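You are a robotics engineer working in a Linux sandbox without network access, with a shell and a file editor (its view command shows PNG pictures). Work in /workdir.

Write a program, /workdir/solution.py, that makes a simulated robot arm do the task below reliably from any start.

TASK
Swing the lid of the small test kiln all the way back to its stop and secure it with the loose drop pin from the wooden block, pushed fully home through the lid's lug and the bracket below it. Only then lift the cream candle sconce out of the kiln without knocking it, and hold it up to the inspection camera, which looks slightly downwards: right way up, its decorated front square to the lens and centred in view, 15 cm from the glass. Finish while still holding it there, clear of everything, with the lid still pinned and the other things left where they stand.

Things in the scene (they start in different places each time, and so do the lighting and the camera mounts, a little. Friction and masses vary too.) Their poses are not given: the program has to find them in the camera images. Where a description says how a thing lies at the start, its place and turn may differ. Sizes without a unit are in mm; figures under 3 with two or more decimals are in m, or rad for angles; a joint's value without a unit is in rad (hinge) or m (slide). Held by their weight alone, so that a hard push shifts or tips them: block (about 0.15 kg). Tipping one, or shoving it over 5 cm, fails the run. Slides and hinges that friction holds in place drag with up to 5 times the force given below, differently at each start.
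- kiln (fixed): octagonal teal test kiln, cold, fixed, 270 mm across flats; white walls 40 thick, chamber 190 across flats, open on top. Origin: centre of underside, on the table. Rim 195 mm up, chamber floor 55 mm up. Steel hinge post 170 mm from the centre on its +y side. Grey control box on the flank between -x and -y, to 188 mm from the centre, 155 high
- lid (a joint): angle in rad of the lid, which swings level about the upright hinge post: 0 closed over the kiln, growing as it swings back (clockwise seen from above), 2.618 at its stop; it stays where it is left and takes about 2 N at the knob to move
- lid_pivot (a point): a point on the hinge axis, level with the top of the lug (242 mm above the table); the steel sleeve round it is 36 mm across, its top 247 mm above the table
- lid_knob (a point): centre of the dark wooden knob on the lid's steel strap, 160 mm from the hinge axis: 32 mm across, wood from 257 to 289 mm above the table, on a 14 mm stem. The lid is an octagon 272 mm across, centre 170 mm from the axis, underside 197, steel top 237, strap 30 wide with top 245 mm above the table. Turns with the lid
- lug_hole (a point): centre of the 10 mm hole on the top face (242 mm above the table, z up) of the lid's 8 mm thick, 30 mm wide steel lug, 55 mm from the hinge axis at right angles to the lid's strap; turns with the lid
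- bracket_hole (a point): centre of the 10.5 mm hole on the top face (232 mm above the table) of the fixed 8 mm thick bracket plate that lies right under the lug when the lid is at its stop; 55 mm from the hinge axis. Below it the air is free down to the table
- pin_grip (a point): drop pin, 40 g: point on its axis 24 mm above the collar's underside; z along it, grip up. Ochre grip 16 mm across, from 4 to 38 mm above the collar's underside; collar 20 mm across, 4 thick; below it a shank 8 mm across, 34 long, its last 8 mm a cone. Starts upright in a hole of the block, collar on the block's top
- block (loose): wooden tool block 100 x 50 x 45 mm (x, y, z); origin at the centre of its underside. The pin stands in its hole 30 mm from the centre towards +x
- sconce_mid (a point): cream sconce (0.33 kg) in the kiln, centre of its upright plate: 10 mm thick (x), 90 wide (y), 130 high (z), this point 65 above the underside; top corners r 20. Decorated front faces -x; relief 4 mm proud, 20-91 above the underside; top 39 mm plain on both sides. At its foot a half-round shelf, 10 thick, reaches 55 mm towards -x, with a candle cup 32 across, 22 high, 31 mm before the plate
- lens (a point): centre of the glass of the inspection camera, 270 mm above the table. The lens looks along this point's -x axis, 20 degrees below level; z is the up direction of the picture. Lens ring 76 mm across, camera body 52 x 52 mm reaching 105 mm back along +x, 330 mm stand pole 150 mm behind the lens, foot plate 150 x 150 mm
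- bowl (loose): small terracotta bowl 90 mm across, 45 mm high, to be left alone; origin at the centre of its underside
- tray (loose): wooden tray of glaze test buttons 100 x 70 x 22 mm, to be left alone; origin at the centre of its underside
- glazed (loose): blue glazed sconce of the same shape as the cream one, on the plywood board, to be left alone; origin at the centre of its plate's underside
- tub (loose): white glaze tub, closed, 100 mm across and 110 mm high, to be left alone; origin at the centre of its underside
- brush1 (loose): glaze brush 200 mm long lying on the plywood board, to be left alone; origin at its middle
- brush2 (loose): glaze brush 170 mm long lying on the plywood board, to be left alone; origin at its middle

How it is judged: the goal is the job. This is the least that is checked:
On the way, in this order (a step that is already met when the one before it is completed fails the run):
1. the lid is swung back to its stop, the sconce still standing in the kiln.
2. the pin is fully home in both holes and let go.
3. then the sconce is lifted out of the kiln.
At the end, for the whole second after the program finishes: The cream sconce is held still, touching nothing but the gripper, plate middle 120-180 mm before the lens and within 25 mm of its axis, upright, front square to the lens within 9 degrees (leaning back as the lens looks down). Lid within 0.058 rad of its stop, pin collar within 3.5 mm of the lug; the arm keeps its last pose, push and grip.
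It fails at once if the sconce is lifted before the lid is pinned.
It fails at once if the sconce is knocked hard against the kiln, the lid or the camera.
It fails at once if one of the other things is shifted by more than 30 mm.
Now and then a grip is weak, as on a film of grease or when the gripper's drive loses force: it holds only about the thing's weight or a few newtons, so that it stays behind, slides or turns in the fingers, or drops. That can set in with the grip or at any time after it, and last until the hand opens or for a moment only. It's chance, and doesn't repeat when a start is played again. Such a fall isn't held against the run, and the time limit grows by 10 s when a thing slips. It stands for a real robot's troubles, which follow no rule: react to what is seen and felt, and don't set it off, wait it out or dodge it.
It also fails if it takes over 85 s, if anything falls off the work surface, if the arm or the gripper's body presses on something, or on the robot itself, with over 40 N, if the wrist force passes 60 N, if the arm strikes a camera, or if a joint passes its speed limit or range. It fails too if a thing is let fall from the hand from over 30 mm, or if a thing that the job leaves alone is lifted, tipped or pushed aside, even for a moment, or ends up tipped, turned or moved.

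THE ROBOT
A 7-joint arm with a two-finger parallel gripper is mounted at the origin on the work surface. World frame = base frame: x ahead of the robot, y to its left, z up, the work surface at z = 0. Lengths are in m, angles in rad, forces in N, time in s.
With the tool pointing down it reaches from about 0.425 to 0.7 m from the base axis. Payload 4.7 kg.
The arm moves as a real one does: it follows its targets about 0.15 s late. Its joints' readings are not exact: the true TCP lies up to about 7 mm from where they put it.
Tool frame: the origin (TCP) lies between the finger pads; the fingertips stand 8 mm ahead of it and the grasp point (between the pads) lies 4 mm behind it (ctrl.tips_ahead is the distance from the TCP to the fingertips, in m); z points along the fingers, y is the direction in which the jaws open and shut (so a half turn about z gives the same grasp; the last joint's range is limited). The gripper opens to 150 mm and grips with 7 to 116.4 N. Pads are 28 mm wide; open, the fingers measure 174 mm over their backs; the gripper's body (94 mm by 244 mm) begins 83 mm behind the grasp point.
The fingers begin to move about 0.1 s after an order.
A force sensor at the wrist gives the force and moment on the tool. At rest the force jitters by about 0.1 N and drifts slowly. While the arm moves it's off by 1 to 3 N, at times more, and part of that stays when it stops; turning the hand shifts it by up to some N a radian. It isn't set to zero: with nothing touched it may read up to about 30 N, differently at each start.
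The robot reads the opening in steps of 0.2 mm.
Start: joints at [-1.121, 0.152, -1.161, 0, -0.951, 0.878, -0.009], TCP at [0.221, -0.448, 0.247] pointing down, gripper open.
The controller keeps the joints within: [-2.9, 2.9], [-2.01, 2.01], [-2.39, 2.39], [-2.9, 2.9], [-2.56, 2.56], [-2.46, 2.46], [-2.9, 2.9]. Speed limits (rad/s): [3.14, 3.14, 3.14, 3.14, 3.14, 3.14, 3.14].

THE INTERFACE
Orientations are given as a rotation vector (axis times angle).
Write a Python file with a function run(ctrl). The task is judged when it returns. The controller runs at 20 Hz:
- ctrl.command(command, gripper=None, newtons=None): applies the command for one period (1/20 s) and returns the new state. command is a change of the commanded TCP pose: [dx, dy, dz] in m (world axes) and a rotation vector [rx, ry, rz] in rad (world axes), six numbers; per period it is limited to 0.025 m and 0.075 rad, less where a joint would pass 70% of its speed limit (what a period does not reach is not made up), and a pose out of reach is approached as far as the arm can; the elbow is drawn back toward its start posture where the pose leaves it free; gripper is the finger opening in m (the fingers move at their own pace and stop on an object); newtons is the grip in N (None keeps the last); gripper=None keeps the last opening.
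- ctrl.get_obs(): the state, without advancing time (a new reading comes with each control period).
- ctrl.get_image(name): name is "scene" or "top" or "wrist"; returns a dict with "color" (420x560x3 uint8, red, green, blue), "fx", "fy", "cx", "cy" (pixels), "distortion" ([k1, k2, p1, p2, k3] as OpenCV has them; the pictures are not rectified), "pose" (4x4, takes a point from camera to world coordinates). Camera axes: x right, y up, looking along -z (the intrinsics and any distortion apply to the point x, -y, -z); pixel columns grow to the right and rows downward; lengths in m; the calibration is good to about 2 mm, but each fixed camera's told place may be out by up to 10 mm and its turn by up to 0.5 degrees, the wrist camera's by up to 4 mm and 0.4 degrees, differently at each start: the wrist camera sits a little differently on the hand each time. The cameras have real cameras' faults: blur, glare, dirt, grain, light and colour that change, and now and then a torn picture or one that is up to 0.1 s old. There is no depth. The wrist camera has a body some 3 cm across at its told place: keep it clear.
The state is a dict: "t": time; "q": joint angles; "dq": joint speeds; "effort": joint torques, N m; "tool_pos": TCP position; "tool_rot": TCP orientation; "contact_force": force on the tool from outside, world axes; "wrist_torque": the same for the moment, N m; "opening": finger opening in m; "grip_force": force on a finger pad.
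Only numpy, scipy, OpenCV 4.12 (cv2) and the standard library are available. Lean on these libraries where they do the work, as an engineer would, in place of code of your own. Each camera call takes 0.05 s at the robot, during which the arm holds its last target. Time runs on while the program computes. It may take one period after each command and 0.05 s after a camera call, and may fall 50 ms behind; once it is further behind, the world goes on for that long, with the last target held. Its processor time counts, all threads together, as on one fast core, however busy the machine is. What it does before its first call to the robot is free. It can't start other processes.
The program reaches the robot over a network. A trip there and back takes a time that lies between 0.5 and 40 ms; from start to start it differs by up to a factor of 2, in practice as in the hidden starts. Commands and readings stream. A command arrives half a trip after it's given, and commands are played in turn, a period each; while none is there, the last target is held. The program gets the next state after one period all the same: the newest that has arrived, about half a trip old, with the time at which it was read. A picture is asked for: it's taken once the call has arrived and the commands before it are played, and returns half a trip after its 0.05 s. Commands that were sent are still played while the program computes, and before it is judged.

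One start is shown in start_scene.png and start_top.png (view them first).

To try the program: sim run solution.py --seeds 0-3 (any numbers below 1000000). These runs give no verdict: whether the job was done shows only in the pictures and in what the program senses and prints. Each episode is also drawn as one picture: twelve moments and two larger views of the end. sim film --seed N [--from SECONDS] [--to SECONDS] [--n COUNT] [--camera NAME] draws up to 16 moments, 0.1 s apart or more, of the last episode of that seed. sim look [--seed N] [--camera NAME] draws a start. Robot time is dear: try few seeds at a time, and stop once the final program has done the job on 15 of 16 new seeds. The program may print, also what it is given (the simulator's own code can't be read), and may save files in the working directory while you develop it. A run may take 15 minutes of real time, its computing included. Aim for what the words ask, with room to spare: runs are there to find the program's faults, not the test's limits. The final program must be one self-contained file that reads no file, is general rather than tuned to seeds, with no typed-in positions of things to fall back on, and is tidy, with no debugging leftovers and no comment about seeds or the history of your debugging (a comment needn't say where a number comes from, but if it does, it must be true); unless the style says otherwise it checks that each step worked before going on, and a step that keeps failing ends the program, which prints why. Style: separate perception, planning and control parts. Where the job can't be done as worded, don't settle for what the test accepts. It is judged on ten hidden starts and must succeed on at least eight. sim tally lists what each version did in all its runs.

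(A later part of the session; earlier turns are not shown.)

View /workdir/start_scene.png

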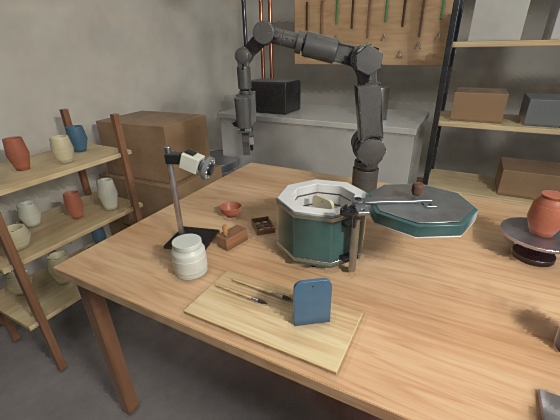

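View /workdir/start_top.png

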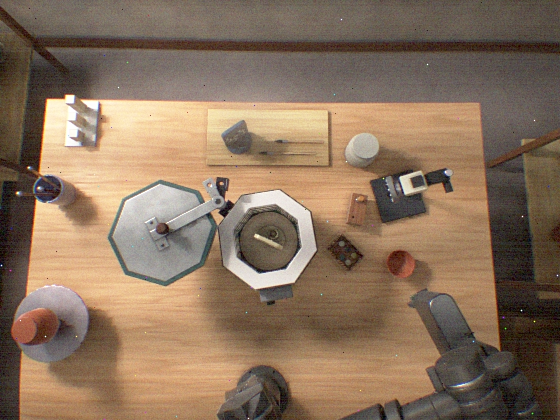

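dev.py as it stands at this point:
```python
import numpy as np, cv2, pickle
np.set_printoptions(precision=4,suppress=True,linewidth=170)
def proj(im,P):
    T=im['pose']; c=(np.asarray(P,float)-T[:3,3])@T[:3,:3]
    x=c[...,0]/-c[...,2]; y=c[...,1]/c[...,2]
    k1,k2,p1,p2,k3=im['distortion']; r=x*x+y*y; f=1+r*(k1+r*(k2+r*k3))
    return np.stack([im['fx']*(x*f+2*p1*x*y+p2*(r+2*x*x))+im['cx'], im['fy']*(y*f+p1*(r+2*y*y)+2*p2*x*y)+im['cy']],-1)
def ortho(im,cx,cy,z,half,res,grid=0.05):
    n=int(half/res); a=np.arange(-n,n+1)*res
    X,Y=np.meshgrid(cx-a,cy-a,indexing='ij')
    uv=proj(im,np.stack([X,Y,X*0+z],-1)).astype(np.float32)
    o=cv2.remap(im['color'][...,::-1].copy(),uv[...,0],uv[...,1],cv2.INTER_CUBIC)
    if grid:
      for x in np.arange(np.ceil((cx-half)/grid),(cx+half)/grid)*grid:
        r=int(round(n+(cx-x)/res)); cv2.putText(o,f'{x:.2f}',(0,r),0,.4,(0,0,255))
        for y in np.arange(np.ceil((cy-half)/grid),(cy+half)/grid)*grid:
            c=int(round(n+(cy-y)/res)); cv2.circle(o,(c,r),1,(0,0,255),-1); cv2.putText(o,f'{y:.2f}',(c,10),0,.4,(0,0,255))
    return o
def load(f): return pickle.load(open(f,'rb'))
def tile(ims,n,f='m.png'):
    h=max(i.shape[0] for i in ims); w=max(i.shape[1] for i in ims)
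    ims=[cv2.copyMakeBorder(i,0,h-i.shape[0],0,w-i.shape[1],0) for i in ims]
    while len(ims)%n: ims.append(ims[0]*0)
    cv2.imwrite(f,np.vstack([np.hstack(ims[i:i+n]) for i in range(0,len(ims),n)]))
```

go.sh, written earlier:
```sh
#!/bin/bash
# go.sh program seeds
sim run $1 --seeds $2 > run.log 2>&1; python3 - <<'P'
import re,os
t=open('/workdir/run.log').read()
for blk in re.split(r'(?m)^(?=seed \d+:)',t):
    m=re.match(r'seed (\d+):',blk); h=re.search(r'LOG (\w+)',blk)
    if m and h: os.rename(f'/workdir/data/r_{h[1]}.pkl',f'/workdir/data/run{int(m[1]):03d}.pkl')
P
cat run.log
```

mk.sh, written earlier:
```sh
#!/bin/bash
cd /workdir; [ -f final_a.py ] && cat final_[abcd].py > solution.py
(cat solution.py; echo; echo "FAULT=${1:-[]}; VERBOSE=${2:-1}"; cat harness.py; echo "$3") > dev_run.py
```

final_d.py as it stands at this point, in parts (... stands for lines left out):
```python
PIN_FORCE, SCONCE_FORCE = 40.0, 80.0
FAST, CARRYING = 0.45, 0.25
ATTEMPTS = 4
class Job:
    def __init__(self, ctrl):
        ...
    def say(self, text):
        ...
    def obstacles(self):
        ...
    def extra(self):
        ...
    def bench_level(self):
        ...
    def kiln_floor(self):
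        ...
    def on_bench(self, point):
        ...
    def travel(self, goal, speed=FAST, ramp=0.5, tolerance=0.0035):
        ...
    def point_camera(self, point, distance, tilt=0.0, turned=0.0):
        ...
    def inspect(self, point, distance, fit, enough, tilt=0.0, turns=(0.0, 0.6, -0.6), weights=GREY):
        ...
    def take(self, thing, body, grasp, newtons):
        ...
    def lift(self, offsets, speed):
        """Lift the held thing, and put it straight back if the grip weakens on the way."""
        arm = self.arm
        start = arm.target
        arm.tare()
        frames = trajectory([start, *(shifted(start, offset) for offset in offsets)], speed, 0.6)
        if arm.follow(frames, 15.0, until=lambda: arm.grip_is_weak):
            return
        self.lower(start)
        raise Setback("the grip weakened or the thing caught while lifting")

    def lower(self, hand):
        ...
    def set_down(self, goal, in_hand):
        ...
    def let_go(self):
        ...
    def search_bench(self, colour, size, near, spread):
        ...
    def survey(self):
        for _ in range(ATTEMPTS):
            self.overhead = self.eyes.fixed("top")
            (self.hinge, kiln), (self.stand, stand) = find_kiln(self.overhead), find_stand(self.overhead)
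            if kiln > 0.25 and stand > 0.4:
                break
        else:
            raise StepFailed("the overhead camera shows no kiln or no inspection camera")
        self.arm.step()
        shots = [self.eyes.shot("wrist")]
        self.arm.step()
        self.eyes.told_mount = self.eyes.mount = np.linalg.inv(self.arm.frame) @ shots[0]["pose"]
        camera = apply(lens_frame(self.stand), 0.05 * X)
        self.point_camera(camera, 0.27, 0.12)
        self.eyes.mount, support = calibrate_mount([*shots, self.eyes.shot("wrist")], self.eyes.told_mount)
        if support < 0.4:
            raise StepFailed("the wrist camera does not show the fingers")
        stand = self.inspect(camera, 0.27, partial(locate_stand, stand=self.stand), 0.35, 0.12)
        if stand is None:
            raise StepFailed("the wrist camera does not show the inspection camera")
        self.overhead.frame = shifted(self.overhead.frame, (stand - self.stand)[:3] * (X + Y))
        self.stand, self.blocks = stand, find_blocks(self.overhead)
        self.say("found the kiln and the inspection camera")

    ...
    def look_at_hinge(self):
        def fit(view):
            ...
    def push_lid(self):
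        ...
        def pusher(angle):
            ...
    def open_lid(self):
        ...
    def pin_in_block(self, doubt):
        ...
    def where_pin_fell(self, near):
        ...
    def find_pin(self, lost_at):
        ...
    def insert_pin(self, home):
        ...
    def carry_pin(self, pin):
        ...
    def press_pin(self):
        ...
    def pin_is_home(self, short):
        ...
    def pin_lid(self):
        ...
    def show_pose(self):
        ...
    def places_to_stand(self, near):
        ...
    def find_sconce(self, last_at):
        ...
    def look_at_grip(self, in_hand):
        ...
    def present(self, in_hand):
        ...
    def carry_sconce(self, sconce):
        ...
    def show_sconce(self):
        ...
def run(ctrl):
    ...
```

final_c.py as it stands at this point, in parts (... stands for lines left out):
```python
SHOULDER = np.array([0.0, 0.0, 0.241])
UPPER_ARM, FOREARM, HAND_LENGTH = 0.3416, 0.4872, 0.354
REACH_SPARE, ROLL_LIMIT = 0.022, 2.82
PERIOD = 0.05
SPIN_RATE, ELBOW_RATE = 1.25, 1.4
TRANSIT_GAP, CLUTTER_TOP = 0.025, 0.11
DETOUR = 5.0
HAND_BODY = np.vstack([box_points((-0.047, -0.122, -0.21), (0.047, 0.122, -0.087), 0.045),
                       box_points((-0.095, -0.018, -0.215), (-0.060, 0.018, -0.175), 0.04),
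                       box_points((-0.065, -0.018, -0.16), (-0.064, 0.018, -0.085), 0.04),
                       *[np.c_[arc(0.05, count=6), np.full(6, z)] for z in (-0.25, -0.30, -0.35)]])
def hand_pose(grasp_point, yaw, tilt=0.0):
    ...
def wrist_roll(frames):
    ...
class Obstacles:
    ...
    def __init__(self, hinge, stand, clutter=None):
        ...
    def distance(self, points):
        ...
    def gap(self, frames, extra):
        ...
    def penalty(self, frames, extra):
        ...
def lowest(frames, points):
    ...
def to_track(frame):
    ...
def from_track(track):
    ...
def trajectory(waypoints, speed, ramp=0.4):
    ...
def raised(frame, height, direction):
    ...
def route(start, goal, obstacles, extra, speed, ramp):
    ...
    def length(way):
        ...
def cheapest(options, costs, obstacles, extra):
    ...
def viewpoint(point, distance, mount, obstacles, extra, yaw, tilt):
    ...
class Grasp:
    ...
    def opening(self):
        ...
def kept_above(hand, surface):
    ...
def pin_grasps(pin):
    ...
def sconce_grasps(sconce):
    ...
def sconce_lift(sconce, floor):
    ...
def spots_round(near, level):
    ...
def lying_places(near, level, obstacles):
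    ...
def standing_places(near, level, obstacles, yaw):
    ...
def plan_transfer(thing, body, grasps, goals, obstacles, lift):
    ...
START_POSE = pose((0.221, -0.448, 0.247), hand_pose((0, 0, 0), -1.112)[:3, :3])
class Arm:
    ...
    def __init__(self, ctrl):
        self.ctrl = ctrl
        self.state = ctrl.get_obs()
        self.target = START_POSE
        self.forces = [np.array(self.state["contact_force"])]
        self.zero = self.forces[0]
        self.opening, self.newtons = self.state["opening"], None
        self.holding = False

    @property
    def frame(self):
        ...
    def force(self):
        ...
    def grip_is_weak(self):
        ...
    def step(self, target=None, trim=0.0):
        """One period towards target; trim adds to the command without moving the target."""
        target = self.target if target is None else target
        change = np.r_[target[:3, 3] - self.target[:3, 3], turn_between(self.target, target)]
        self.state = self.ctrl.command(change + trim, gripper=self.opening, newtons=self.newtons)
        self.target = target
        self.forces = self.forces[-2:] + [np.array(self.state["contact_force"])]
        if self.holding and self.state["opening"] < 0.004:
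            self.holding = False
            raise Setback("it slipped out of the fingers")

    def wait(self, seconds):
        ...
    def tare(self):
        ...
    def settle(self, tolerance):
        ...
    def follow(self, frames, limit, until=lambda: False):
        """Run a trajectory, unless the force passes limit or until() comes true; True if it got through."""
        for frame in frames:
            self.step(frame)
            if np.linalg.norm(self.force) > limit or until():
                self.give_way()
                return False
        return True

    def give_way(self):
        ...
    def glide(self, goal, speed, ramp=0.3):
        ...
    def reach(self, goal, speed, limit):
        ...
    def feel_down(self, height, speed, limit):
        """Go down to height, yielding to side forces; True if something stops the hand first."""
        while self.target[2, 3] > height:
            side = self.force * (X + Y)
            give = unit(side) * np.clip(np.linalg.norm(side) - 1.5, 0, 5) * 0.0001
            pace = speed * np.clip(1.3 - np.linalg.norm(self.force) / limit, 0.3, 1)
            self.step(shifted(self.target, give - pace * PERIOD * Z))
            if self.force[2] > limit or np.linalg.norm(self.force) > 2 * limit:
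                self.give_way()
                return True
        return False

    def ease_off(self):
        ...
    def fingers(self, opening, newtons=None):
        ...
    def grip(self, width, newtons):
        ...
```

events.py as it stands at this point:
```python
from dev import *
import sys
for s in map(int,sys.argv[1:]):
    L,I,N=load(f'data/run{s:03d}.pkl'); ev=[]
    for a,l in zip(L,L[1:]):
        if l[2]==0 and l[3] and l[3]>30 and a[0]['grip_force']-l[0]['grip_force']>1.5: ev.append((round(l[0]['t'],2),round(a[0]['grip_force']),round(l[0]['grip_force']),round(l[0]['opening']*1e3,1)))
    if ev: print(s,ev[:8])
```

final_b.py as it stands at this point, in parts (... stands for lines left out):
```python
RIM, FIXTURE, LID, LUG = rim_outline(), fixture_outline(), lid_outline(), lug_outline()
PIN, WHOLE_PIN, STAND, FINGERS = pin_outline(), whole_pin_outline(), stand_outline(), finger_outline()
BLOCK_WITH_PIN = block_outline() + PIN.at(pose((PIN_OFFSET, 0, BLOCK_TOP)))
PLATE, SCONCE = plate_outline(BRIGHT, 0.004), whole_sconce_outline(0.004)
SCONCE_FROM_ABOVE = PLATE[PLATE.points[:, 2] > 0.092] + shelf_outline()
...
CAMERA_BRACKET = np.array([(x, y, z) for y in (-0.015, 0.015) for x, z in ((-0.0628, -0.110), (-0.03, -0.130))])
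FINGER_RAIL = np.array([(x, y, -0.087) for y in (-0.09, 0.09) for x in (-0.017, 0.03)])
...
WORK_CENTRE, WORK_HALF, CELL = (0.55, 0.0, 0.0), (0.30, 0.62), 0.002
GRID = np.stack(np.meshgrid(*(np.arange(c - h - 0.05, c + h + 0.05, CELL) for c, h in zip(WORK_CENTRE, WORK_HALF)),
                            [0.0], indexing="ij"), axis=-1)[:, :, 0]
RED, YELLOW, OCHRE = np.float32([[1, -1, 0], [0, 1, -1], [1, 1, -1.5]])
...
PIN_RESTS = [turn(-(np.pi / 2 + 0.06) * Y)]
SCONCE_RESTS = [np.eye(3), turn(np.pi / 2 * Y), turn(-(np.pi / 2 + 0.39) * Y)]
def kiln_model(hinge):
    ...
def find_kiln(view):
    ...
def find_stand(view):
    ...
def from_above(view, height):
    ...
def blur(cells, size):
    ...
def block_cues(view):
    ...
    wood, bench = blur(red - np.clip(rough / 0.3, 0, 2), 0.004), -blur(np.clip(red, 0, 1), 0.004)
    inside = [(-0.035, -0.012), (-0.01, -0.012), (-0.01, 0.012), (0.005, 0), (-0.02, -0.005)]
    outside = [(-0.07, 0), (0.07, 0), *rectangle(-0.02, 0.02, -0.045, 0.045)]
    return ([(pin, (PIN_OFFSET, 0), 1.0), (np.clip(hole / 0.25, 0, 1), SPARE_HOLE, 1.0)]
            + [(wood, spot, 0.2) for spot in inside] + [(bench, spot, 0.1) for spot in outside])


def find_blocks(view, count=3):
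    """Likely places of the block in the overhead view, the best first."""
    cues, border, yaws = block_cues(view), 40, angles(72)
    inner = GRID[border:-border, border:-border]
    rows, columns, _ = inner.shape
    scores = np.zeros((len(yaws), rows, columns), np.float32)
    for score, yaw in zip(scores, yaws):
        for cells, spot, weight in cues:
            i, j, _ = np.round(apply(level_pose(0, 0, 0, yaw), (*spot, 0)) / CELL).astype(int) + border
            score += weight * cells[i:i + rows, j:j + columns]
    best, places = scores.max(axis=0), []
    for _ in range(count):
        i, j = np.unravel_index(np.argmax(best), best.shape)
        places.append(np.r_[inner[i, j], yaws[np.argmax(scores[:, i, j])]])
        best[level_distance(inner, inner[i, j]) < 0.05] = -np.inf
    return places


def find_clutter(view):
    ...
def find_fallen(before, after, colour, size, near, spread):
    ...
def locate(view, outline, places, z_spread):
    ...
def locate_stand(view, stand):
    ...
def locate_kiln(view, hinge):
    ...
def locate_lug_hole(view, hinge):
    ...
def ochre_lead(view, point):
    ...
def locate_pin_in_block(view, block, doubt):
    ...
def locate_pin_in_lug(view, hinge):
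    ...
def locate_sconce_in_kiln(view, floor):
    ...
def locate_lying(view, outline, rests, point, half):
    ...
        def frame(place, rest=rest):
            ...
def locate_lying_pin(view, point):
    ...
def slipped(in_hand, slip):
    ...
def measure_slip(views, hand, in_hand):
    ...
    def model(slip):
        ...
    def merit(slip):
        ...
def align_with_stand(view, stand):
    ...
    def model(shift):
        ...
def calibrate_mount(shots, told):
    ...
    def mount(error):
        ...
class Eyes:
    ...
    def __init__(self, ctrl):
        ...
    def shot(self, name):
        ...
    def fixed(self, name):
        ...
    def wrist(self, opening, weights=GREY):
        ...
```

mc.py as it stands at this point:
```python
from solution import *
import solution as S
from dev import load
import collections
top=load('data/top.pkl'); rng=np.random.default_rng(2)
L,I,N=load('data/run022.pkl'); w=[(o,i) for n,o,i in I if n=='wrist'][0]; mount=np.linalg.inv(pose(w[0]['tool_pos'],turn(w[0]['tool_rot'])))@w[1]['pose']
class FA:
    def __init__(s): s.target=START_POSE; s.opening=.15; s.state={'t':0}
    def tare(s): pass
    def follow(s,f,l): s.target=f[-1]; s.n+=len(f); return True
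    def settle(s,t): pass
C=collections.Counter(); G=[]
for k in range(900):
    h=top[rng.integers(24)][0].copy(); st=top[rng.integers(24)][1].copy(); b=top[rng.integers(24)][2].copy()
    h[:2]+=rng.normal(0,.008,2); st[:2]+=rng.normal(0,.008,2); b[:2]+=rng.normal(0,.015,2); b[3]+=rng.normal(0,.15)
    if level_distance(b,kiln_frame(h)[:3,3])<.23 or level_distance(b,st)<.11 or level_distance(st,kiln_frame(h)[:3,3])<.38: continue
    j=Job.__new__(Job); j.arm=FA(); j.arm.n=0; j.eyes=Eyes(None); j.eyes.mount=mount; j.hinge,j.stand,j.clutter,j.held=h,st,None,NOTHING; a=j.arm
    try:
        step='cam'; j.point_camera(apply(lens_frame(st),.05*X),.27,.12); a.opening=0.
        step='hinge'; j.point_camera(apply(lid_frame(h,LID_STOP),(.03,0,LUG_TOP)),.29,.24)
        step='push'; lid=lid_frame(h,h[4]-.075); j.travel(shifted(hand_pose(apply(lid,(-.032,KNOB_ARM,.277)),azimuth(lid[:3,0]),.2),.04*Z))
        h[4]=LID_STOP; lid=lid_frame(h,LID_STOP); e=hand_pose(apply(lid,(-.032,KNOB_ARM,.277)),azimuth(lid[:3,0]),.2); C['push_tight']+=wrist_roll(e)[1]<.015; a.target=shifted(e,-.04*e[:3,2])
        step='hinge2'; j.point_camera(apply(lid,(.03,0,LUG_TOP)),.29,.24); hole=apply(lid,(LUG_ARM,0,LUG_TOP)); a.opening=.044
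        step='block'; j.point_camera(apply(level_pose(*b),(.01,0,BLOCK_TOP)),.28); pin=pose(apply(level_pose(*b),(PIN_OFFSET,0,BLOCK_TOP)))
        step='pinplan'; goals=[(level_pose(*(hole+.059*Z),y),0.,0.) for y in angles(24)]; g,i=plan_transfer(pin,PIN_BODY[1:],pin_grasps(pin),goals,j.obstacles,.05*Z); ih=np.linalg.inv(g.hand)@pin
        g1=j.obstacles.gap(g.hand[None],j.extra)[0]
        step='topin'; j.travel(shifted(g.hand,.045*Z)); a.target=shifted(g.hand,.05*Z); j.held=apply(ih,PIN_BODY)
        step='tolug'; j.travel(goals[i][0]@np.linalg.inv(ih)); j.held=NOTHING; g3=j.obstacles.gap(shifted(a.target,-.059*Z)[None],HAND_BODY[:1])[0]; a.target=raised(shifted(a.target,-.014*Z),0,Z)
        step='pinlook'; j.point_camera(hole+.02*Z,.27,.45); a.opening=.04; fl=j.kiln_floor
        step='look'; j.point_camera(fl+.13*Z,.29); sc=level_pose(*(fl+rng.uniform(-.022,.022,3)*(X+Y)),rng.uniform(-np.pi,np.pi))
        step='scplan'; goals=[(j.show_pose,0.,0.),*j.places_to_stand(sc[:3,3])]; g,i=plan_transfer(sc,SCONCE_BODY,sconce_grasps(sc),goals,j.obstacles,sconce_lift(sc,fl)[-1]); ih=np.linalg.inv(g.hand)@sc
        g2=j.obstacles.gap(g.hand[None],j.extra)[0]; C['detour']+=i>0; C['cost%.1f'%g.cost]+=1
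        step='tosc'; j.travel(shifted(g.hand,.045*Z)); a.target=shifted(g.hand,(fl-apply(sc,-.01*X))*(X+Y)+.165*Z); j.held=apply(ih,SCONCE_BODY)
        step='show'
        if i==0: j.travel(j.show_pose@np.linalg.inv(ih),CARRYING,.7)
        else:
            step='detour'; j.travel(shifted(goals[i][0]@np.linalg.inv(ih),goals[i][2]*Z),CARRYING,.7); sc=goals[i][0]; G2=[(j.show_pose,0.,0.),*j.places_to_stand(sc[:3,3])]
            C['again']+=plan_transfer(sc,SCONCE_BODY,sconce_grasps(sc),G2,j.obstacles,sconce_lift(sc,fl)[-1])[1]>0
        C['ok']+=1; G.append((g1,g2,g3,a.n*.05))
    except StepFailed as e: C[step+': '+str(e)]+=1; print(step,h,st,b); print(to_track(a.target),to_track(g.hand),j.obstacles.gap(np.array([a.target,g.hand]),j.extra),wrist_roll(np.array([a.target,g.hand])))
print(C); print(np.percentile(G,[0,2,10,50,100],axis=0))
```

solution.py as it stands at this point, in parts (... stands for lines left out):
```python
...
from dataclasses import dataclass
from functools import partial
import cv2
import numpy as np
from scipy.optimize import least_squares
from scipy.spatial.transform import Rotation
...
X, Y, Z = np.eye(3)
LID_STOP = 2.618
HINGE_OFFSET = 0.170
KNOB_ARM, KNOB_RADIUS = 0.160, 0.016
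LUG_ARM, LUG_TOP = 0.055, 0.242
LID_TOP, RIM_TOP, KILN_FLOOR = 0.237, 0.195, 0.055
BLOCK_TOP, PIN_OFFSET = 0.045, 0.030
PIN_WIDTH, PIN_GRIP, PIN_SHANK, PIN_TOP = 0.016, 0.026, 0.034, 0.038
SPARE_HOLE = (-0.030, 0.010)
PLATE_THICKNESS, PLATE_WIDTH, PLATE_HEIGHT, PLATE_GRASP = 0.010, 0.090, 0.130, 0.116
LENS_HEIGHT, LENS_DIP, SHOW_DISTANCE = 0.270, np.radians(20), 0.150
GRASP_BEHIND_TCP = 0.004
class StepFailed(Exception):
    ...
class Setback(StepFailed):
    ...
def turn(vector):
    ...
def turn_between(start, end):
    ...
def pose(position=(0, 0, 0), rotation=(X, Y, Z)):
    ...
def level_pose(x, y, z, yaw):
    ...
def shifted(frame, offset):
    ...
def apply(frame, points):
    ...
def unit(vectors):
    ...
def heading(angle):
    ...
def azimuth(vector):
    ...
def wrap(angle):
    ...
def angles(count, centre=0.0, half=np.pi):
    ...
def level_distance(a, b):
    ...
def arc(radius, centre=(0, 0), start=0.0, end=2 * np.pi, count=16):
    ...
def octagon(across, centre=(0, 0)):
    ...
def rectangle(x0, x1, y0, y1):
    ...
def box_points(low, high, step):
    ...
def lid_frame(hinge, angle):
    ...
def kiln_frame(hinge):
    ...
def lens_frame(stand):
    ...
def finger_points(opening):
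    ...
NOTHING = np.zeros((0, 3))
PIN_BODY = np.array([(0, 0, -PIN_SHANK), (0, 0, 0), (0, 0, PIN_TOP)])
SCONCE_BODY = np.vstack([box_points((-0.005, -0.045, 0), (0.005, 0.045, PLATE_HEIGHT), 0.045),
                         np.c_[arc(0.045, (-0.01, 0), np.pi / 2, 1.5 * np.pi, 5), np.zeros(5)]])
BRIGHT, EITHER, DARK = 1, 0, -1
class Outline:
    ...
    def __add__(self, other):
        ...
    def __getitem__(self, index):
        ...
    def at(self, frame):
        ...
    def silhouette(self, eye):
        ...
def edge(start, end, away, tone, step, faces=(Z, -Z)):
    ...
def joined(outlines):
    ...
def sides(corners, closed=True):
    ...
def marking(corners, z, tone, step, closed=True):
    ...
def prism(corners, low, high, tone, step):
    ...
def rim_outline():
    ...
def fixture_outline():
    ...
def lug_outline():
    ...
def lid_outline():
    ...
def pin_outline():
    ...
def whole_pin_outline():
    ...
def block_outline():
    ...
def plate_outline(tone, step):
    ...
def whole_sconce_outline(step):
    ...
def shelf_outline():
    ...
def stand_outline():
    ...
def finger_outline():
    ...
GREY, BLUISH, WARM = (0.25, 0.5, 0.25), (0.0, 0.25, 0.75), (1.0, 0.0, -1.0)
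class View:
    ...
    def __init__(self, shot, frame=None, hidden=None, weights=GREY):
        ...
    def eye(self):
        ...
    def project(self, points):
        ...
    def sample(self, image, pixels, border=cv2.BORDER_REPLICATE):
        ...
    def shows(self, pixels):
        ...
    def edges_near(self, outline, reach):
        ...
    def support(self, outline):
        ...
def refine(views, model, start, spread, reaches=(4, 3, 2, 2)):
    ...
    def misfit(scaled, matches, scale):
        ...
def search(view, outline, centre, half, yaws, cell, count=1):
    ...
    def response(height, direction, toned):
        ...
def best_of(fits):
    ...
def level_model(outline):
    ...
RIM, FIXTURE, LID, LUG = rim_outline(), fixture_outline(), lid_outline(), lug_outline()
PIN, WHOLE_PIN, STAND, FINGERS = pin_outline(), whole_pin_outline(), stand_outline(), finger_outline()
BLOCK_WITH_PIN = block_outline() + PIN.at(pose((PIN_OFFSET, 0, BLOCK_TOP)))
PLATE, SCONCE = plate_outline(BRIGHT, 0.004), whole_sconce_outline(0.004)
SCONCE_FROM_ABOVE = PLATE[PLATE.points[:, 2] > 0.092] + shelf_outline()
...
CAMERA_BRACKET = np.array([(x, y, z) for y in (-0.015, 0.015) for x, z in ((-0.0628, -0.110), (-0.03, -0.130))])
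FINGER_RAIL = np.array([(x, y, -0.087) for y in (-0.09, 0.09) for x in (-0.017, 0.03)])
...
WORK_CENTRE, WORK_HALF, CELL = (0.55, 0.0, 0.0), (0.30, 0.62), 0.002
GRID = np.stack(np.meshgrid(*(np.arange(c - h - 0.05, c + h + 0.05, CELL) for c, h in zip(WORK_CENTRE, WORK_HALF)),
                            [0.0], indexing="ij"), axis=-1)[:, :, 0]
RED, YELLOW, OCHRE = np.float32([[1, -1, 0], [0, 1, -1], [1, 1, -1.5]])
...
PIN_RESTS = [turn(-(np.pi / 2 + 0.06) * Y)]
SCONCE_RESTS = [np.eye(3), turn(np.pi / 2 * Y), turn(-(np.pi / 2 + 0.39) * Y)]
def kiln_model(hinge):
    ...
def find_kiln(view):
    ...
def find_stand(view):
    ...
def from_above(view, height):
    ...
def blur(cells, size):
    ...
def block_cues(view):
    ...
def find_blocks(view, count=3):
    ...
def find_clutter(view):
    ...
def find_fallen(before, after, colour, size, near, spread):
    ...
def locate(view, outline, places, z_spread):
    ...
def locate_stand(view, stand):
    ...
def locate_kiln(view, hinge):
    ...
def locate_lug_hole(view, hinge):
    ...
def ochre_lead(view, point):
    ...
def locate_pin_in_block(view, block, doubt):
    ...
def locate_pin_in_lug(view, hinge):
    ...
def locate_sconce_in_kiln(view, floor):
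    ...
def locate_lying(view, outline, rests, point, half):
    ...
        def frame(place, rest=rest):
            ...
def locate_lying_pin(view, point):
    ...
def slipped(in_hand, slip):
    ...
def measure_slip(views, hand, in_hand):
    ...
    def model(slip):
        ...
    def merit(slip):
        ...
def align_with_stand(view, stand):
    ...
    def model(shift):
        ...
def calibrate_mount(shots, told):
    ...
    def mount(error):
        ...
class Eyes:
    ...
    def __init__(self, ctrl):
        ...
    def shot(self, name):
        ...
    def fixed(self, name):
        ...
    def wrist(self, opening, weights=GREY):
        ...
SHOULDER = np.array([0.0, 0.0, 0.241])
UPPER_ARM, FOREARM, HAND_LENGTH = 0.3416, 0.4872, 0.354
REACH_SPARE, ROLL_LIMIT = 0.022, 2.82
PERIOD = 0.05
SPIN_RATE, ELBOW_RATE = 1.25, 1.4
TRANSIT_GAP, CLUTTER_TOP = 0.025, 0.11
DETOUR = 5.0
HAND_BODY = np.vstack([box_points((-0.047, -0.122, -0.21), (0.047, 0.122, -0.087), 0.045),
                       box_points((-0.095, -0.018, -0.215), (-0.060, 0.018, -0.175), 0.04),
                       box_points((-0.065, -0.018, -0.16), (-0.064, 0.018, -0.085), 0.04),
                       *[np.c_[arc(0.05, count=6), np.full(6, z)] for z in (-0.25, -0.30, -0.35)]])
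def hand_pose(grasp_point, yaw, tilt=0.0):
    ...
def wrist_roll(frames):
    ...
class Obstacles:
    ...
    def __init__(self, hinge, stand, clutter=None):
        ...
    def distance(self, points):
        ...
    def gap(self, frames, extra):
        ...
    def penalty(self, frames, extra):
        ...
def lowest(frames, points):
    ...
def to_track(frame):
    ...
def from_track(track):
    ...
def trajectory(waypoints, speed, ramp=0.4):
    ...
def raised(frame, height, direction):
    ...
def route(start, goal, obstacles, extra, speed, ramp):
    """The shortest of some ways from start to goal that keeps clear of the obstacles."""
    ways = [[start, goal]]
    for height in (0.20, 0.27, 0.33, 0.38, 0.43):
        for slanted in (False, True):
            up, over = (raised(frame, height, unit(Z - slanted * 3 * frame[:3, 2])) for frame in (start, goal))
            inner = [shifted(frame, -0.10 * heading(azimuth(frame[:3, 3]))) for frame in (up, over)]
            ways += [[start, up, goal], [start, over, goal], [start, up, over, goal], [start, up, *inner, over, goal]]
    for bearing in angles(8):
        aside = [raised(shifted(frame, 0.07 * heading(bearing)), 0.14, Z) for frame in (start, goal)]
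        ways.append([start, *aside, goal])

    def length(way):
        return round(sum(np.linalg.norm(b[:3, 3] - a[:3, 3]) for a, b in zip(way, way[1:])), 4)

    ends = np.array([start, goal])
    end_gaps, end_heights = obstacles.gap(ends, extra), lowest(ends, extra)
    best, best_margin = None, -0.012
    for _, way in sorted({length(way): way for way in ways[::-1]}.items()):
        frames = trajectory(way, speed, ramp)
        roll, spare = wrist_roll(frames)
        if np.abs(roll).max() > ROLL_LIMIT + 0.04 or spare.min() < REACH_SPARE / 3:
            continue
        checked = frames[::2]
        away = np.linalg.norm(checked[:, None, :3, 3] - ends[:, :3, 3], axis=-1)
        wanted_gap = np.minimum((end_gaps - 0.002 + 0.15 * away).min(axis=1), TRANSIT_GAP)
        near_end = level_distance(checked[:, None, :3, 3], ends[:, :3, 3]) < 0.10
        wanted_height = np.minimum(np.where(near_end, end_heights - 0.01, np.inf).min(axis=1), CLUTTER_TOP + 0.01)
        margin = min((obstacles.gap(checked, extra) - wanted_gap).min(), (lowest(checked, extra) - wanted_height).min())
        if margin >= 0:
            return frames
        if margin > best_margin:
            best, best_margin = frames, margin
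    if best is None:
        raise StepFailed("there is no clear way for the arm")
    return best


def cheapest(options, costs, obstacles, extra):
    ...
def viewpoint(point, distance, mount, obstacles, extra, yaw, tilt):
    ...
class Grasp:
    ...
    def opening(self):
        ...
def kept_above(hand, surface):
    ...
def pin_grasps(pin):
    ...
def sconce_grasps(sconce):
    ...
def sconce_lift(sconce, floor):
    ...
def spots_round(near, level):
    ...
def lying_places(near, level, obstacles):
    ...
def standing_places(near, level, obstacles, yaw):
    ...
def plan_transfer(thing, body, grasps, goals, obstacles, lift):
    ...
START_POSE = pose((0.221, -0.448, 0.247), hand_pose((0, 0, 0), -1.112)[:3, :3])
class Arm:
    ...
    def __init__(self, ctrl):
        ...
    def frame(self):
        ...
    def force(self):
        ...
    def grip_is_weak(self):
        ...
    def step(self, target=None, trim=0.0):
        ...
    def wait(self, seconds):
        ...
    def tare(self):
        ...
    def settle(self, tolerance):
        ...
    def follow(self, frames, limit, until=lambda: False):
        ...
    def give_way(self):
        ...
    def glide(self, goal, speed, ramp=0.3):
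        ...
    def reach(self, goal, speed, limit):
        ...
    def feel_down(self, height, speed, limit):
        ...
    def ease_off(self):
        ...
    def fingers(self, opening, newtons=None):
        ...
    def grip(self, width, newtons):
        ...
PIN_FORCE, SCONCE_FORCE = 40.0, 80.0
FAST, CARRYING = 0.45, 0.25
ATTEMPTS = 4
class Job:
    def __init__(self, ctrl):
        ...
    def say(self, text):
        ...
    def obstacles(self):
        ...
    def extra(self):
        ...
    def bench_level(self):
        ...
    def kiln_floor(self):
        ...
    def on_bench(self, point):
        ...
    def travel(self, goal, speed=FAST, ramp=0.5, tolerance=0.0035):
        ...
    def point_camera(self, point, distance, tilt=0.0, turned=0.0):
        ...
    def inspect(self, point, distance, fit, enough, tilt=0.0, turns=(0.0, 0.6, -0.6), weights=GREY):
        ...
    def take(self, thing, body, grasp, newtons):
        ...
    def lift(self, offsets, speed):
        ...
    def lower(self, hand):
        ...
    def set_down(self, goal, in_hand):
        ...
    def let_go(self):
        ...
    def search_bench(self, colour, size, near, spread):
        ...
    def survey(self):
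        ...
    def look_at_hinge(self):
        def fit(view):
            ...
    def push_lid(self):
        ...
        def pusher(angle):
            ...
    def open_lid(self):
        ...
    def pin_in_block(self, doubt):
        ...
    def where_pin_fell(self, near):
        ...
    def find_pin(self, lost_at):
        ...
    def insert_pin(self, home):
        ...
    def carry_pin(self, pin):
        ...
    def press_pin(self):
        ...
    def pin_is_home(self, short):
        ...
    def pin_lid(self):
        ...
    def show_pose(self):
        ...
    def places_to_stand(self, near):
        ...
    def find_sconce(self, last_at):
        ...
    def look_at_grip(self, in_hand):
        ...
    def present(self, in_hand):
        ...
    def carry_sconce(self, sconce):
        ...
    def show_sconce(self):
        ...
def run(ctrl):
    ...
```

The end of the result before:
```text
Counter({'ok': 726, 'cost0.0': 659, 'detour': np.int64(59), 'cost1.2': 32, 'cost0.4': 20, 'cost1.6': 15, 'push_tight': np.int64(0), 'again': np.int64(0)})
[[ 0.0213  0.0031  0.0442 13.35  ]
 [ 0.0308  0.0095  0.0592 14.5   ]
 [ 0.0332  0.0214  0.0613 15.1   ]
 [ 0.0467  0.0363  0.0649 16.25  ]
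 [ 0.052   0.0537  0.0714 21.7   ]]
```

```bash
cd /workdir && md5sum solution.py && sim run solution.py --seeds 100-103 2>&1
```

```text
d1b641a45c0459c17fc4cf9e1a2a4112  solution.py
seed 100: ran (42.97 s, 1.18 s of it while the program computed)
  peaks (forces smoothed over 0.04 s; joint_speed as a share of its limit): {'wrist_N': 19.57, 'joint_speed': 0.48}
  printed:
      3.5 s  found the kiln and the inspection camera
     13.1 s  the lid is at its stop (2.617 rad)
     30.9 s  the pin is home
     41.7 s  the sconce is held before the lens
seed 101: ran (43.97 s, 1.18 s of it while the program computed)
  peaks (forces smoothed over 0.04 s; joint_speed as a share of its limit): {'wrist_N': 24.01, 'joint_speed': 0.51}
  printed:
      3.6 s  found the kiln and the inspection camera
     13.5 s  the lid is at its stop (2.620 rad)
     30.0 s  the pin is home
     42.6 s  the sconce is held before the lens
seed 102: ran (42.33 s, 1.15 s of it while the program computed)
  peaks (forces smoothed over 0.04 s; joint_speed as a share of its limit): {'wrist_N': 23.07, 'joint_speed': 0.5}
  printed:
      3.6 s  found the kiln and the inspection camera
     13.2 s  the lid is at its stop (2.620 rad)
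     29.5 s  the pin is home
     41.0 s  the sconce is held before the lens
seed 103: ran (75.53 s, 1.44 s of it while the program computed)
  peaks (forces smoothed over 0.04 s; joint_speed as a share of its limit): {'wrist_N': 20.38, 'joint_speed': 0.71}
  printed:
      3.7 s  found the kiln and the inspection camera
     13.0 s  the lid is at its stop (2.616 rad)
     21.0 s  pin: the grip weakened or the thing caught while lifting
     39.2 s  the pin is home
     47.2 s  sconce: the grip weakened or the thing caught while lifting
     57.7 s  sconce: the grip weakened or the thing caught while lifting
     74.2 s  the sconce is held before the lens
seed 100 drawn, picture: /workdir/pics/film_83_100.png
seed 101 drawn, picture: /workdir/pics/film_83_101.png
seed 102 drawn, picture: /workdir/pics/film_83_102.png
seed 103 drawn, picture: /workdir/pics/film_83_103.png
4 run
```

View /workdir/pics/film_83_103.png

```bash
cd /workdir && sim film --seed 103 --from 43 --to 58 --n 16 --camera wrist
```

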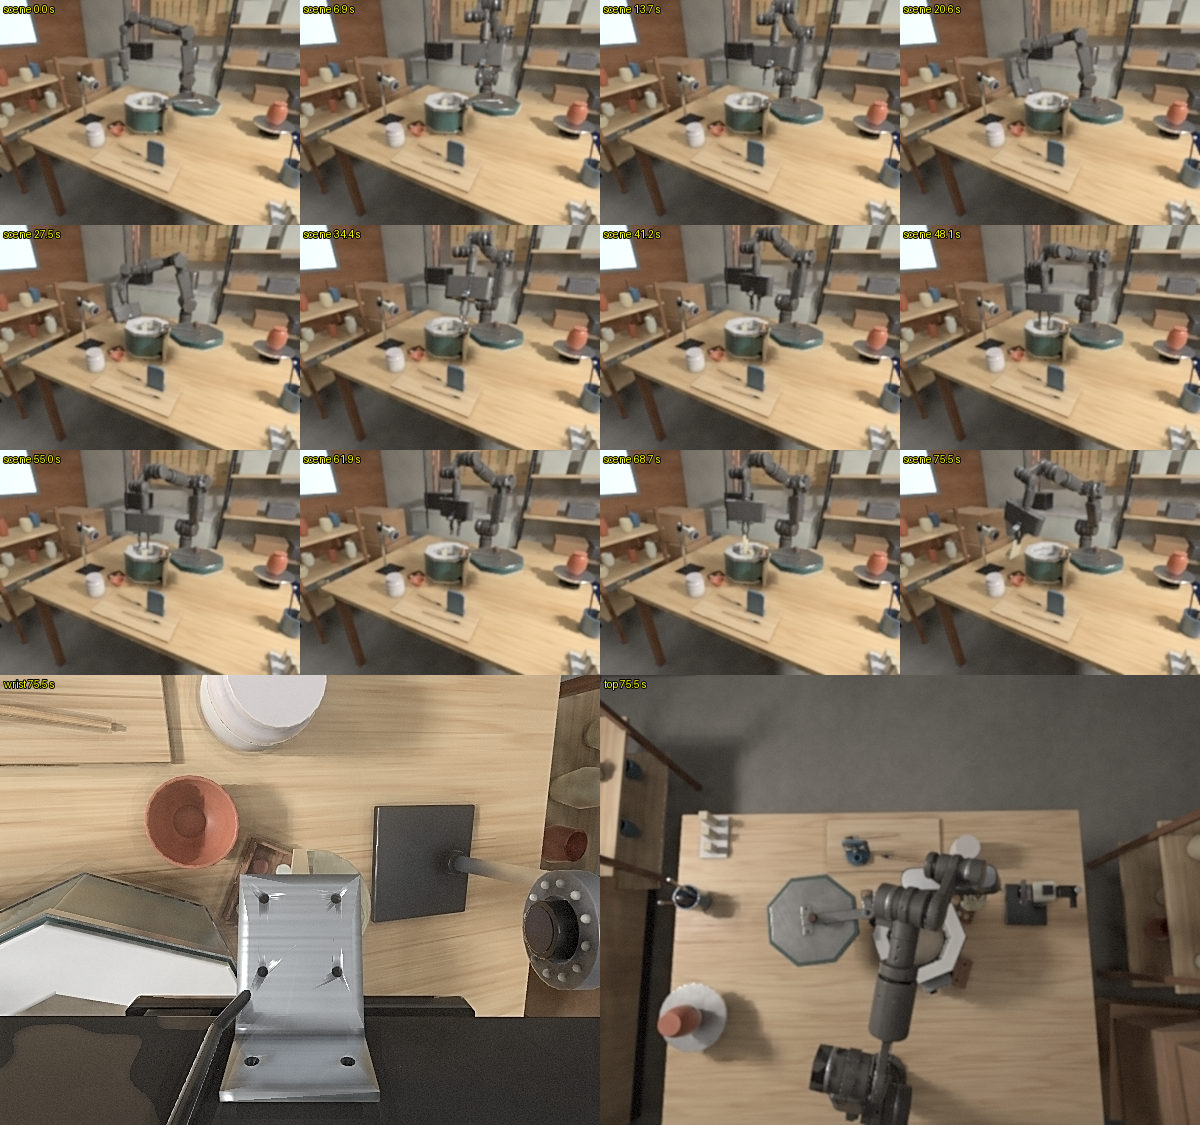

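```text
picture: /workdir/pics/part_0_103.png
```

```bash
cd /workdir && python3 - <<'E'
d=open('final_d.py').read()
a='''        if arm.follow(frames, 15.0, until=lambda: arm.grip_is_weak):
            return
        self.lower(start)
        raise Setback("the grip weakened or the thing caught while lifting")
'''
assert a in d
d=d.replace(a,'''        if not arm.follow(frames, 15.0, until=lambda: arm.grip_is_weak):
            self.lower(start)
            raise Setback(f"put back while lifting: {arm.last_stop}")
''')
open('final_d.py','w').write(d)
c=open('final_c.py').read()
a='''                self.give_way()
                return False
        return True
'''
assert c.count(a)==1
c=c.replace(a,'''                self.last_stop = f"grip {self.state['grip_force']:.0f} N, wrist {np.linalg.norm(self.force):.0f} N"
'''+a)
c=c.replace("        self.holding = False\n\n    @property\n    def frame","        self.holding, self.last_stop = False, \"\"\n\n    @property\n    def frame")
open('final_c.py','w').write(c)
E
./mk.sh "[]" 1; ./go.sh dev_run.py 103; python3 events.py 103; python3 - <<'E'
from dev import *
for s in (103,15,14,21,7,22,13,12,4,0):
    L,I,N=load(f'data/run{s:03d}.pkl')
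    for F in (40,80):
        g=np.array([l[0]['grip_force'] for l in L if l[3]==F and l[2]==0 and l[0]['opening']<.017 and l[0]['opening']>.005]); 
        if len(g): print(s,F,np.percentile(g,[0,2,10,50,100]).round(1),end=' | ')
    print()
E
```

```text
seed 103: ran (48.21 s, 1.82 s of it while the program computed)
  peaks (forces smoothed over 0.04 s; joint_speed as a share of its limit): {'wrist_N': 20.84, 'joint_speed': 0.71}
  printed:
            [3.8 locate_stand [ 0.5937 -0.412  -0.0031 -1.6161] 0.58]
      3.8 s  found the kiln and the inspection camera
            [6.1 locate_kiln [ 0.5398  0.032  -0.0028 -0.4249  2.1236] 0.66]
            [13.2 locate_kiln [ 0.5393  0.0317 -0.0042 -0.4194  2.6159] 0.59]
     13.2 s  the lid is at its stop (2.616 rad)
            [15.0 locate_pin_in_block [0.383  0.0311 0.0414 0.     1.    ] 0.19]
            [17.5 locate_pin_in_block [ 0.3764 -0.286   0.0413  0.      1.    ] 0.70]
            [30.3 insert_pin -0.0005617713818455994]
            [32.4 locate_pin_in_lug [0.0019 2.6173] 0.65]
     32.4 s  the pin is home
            [34.0 locate_sconce_in_kiln [ 0.4585 -0.1494  0.0513 -1.3731  1.    ] 0.90]
            [46.0 measure_slip [-0.0009  0.0208] 0.58]
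            [46.5 measure_slip [-0.0003  0.0237] 0.58]
     46.7 s  the sconce is held before the lens
    LOG 32727e t=46.9
seed 103 drawn, picture: /workdir/pics/film_84_103.png
1 run
103 40 [40.  40.  40.  40.  40.1] | 103 80 [80. 80. 80. 80. 80.] | 
15 40 [40.  40.  40.  40.  40.1] | 15 80 [79.9 79.9 79.9 80.  80. ] | 
14 40 [ 0.   3.6 39.6 39.6 53.8] | 14 80 [80. 80. 80. 80. 80.] | 
21 40 [ 1.2  1.2  3.1 40.  40.1] | 21 80 [80. 80. 80. 80. 80.] | 
7 40 [40. 40. 40. 40. 40.] | 7 80 [ 0. 80. 80. 80. 80.] | 
22 40 [40.  40.  40.  40.  40.1] | 22 80 [80. 80. 80. 80. 80.] | 
13 40 [40.  40.  40.  40.  40.1] | 13 80 [80. 80. 80. 80. 80.] | 
12 40 [40.  40.  40.  40.  40.1] | 12 80 [80. 80. 80. 80. 80.] | 
4 40 [40.  40.  40.  40.  40.1] | 4 80 [80. 80. 80. 80. 80.] | 
0 40 [40. 40. 40. 40. 40.] | 0 80 [ 0.  0. 80. 80. 80.] |
```

```bash
cd /workdir && cat probe1.py; python3 - <<'E'
from solution import *
from dev import *
L,I,N=load('data/run103.pkl'); T=[i for n,o,i in I if n=='top']
sh=dict(T[0],color=np.uint8(np.median([t['color'] for t in T[:3]],0))); v=View(sh)
print(find_blocks(v,6)); print(v.eye)
tile([ortho(sh,.5,-.1,.045,.4,.001,.1)],1)
E
```

View /workdir/m.png

```text
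import numpy as np, pickle, time,glob,hashlib
def run(ctrl):
    o=ctrl.get_obs()
    D={'obs':o}
    for n,k in (('top',3),('scene',2),('wrist',1)):
        D[n]=[ctrl.get_image(n) for _ in range(k)]
    h=hashlib.md5(D['top'][0]['pose'].tobytes()).hexdigest()[:6]
    print(h, ctrl.get_obs()['t'])
    pickle.dump(D,open(f'data/s_{h}.pkl','wb'))
[array([ 0.35  , -0.262 ,  0.    , -0.3491]), array([0.406 , 0.054 , 0.    , 2.5307]), array([ 0.508 , -0.182 ,  0.    , -2.7053]), array([ 0.398 , -0.142 ,  0.    ,  2.0071]), array([0.744 , 0.134 , 0.    , 0.4363]), array([ 0.394 , -0.09  ,  0.    ,  1.2217])]
[ 0.4126 -0.06    1.4063]
```

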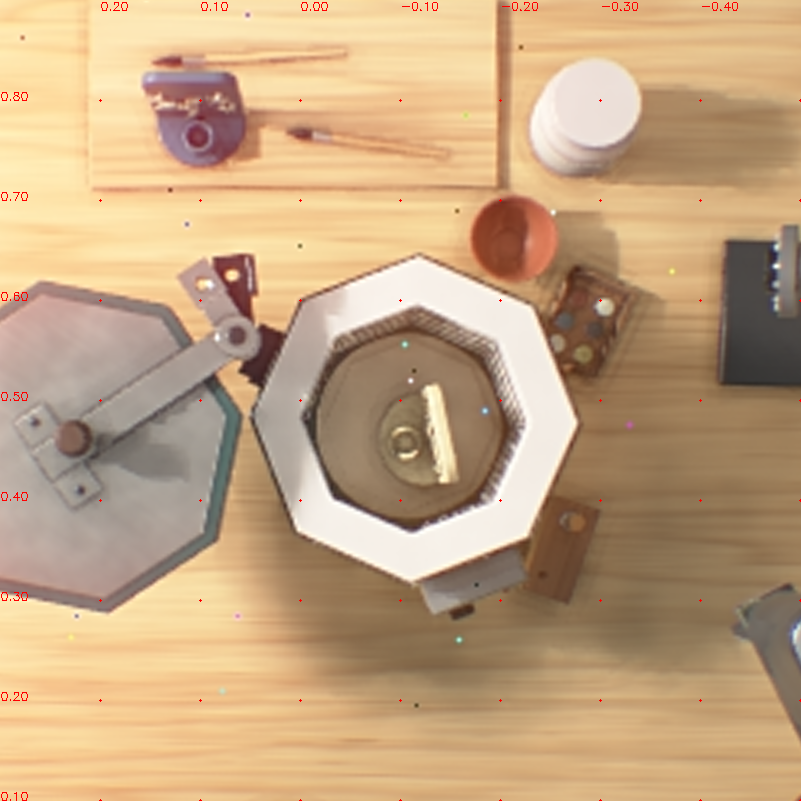

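```bash
cd /workdir && python3 - <<'E'
b=open('final_b.py').read(); d=open('final_d.py').read()
def rep(s,a,c):
    assert s.count(a)==1,a
    return s.replace(a,c)
b=rep(b,'''def find_blocks(view, count=3):
    """Likely places of the block in the overhead view, the best first."""''','''def find_blocks(view, hinge, count=4):
    """Likely places of the block in the overhead view, outside the kiln and its lid, the best first."""''')
b=rep(b,'''    best, places = scores.max(axis=0), []
''','''    best, places = scores.max(axis=0), []
    for centre in (kiln_frame(hinge)[:3, 3], apply(lid_frame(hinge, hinge[4]), HINGE_OFFSET * Y)):
        best[level_distance(inner, centre) < 0.15] = -np.inf
''')
d=rep(d,"        self.stand, self.blocks = stand, find_blocks(self.overhead)","        self.stand, self.blocks = stand, find_blocks(self.overhead, self.hinge)")
open('final_b.py','w').write(b); open('final_d.py','w').write(d)
E
./mk.sh; python3 - <<'E'
from solution import *
from dev import *
top=load('data/top.pkl'); D=[]
for s in list(range(24))+[103]:
    L,I,N=load(f'data/run{s:03d}.pkl'); T=[i for n,o,i in I if n=='top']
    v=View(dict(T[0],color=np.uint8(np.median([t['color'] for t in T[:3]],0)))); h,q=find_kiln(v); B=find_blocks(v,h)
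    t=top[s][2] if s<24 else (.35,-.262); print(s,'%.2f'%q,[int(level_distance(b,t)<.02) for b in B],'%.3f'%level_distance(B[0],kiln_frame(h)[:3,3]),B[0])
E
sed -i 's/level_distance(b,kiln_frame(h)\[:3,3\])<.23/not .185<level_distance(b,kiln_frame(h)[:3,3])<.25/; s/range(900)/range(4000)/; s/h\[:2\]+=rng.normal(0,.008,2)/h[:2]+=rng.normal(0,.02,2)/' mc.py; python3 mc.py | tail -30
```

```text
0 0.80 [1, 0, 0, 0] 0.498 [ 0.338  -0.364   0.     -0.0873]
1 0.79 [1, 0, 0, 0] 0.371 [ 0.614  -0.188   0.     -0.1745]
2 0.80 [1, 0, 0, 0] 0.288 [ 0.664  -0.272   0.      0.7854]
3 0.79 [1, 0, 0, 0] 0.439 [ 0.438  -0.34    0.     -0.5236]
4 0.81 [1, 0, 0, 0] 0.427 [ 0.48   -0.304   0.      0.1745]
5 0.73 [1, 0, 0, 0] 0.376 [ 0.548  -0.344   0.      0.0873]
6 0.86 [1, 0, 0, 0] 0.378 [ 0.36   -0.272   0.     -0.6109]
7 0.84 [1, 0, 0, 0] 0.368 [ 0.6    -0.284   0.      0.6981]
8 0.82 [1, 0, 0, 0] 0.442 [ 0.478  -0.34    0.     -0.2618]
9 0.65 [1, 0, 0, 0] 0.364 [ 0.304  -0.318   0.     -0.1745]
10 0.82 [1, 0, 0, 0] 0.241 [ 0.596  -0.122   0.     -0.6981]
11 0.38 [1, 0, 0, 0] 0.442 [ 0.55   -0.33    0.     -0.0873]
12 0.83 [1, 0, 0, 0] 0.237 [ 0.462  -0.152   0.     -0.0873]
13 0.86 [1, 0, 0, 0] 0.482 [ 0.4    -0.366   0.     -0.0873]
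14 0.85 [1, 0, 0, 0] 0.495 [ 0.36   -0.354   0.     -0.5236]
15 0.86 [1, 0, 0, 0] 0.460 [ 0.618  -0.28    0.      0.3491]
16 0.83 [1, 0, 0, 0] 0.235 [ 0.63   -0.264   0.      0.2618]
17 0.85 [1, 0, 0, 0] 0.343 [ 0.47   -0.268   0.      0.5236]
18 0.67 [1, 0, 0, 0] 0.351 [ 0.594  -0.244   0.      0.3491]
19 0.86 [1, 0, 0, 0] 0.270 [ 0.54   -0.164   0.      0.3491]
20 0.84 [1, 0, 0, 0] 0.401 [ 0.482  -0.298   0.      0.1745]
21 0.83 [1, 0, 0, 0] 0.492 [ 0.294  -0.34    0.     -0.6109]
22 0.79 [1, 0, 0, 0] 0.319 [ 0.572  -0.292   0.     -0.3491]
23 0.79 [1, 0, 0, 0] 0.445 [ 0.614  -0.274   0.     -0.1745]
103 0.75 [1, 0, 0, 0] 0.196 [ 0.35   -0.262   0.     -0.3491]
tolug [ 0.6102  0.0958 -0.0044 -0.4445  2.618 ] [ 0.4405 -0.5625 -0.0002 -1.4879] [ 0.5947 -0.249   0.      0.4765]
[ 0.6205 -0.2342  0.1172 -0.8856  0.2703  0.2209] [ 0.6205 -0.2342  0.0672 -0.8856  0.2703  0.2209] [0.027  0.0249] (array([0.4767, 0.4604]), array([0.0306, 0.0422]))
tolug [ 0.6395  0.0782 -0.0044 -0.4445  2.618 ] [ 0.5119 -0.492   0.0004 -1.5575] [ 0.6632 -0.2564  0.      0.7731]
[ 0.6843 -0.2351  0.117  -0.8548  0.1053  0.0916] [ 0.6843 -0.2351  0.067  -0.8548  0.1053  0.0916] [0.0227 0.0173] (array([0.5003, 0.4933]), array([0.0294, 0.0421]))
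Counter({'ok': 255, 'cost0.0': 231, 'cost1.2': 13, 'detour': np.int64(8), 'cost0.4': 8, 'cost1.6': 3, 'tolug: there is no clear way for the arm': 2, 'push_tight': np.int64(0), 'again': np.int64(0)})
[[ 0.0145  0.0043  0.0523 13.6   ]
 [ 0.0249  0.0113  0.058  14.466 ]
 [ 0.0295  0.0224  0.0614 15.1   ]
 [ 0.0345  0.0355  0.0647 16.65  ]
 [ 0.052   0.0524  0.0714 21.55  ]]
```

```bash
cd /workdir && python3 - <<'E'
c=open('final_c.py').read()
a='''        ways.append([start, *aside, goal])
'''
assert a in c
c=c.replace(a,'''        high = [raised(frame, 0.33, Z) for frame in (aside[0], goal)]
        ways += [[start, *aside, goal], [start, aside[0], *high, goal]]
''')
open('final_c.py','w').write(c)
E
./mk.sh; python3 mc.py | tail -12; awk 'length>120{print FILENAME": "FNR": "length}' solution.py; python3 -m pyflakes solution.py; md5sum solution.py; sim run solution.py --seeds 104-107 2>&1
```

```text
Counter({'ok': 254, 'cost0.0': 231, 'cost1.2': 13, 'detour': np.int64(8), 'cost0.4': 8, 'cost1.6': 2, 'push_tight': np.int64(0), 'again': np.int64(0)})
[[ 0.0145  0.0043  0.0523 13.6   ]
 [ 0.0249  0.0113  0.0581 14.462 ]
 [ 0.0294  0.0224  0.0614 15.1   ]
 [ 0.0344  0.0355  0.0647 16.6   ]
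 [ 0.052   0.0524  0.0714 21.55  ]]
5c5dd45b69c057ee5246e0e9ef665f54  solution.py
seed 104: ran (51.84 s, 1.18 s of it while the program computed)
  peaks (forces smoothed over 0.04 s; joint_speed as a share of its limit): {'wrist_N': 21.42, 'joint_speed': 0.5}
  printed:
      3.7 s  found the kiln and the inspection camera
     14.1 s  the lid is at its stop (2.619 rad)
     31.2 s  the pin is home
     37.6 s  sconce: put back while lifting: grip 60 N, wrist 1 N
     50.5 s  the sconce is held before the lens
seed 105: ran (41.18 s, 1.2 s of it while the program computed)
  peaks (forces smoothed over 0.04 s; joint_speed as a share of its limit): {'wrist_N': 24.16, 'joint_speed': 0.49}
  printed:
      3.2 s  found the kiln and the inspection camera
     13.1 s  the lid is at its stop (2.619 rad)
     28.9 s  the pin is home
     39.9 s  the sconce is held before the lens
seed 106: ran (43.33 s, 1.3 s of it while the program computed)
  peaks (forces smoothed over 0.04 s; joint_speed as a share of its limit): {'wrist_N': 22.71, 'joint_speed': 0.49}
  printed:
      3.2 s  found the kiln and the inspection camera
     13.4 s  the lid is at its stop (2.618 rad)
     29.1 s  the pin is home
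     42.0 s  the sconce is held before the lens
seed 107: ran (43.74 s, 1.19 s of it while the program computed)
  peaks (forces smoothed over 0.04 s; joint_speed as a share of its limit): {'wrist_N': 21.41, 'joint_speed': 0.49}
  printed:
      3.5 s  found the kiln and the inspection camera
     14.2 s  the lid is at its stop (2.615 rad)
     30.2 s  the pin is home
     42.4 s  the sconce is held before the lens
seed 104 drawn, picture: /workdir/pics/film_88_104.png
seed 105 drawn, picture: /workdir/pics/film_88_105.png
seed 106 drawn, picture: /workdir/pics/film_88_106.png
seed 107 drawn, picture: /workdir/pics/film_88_107.png
4 run
```

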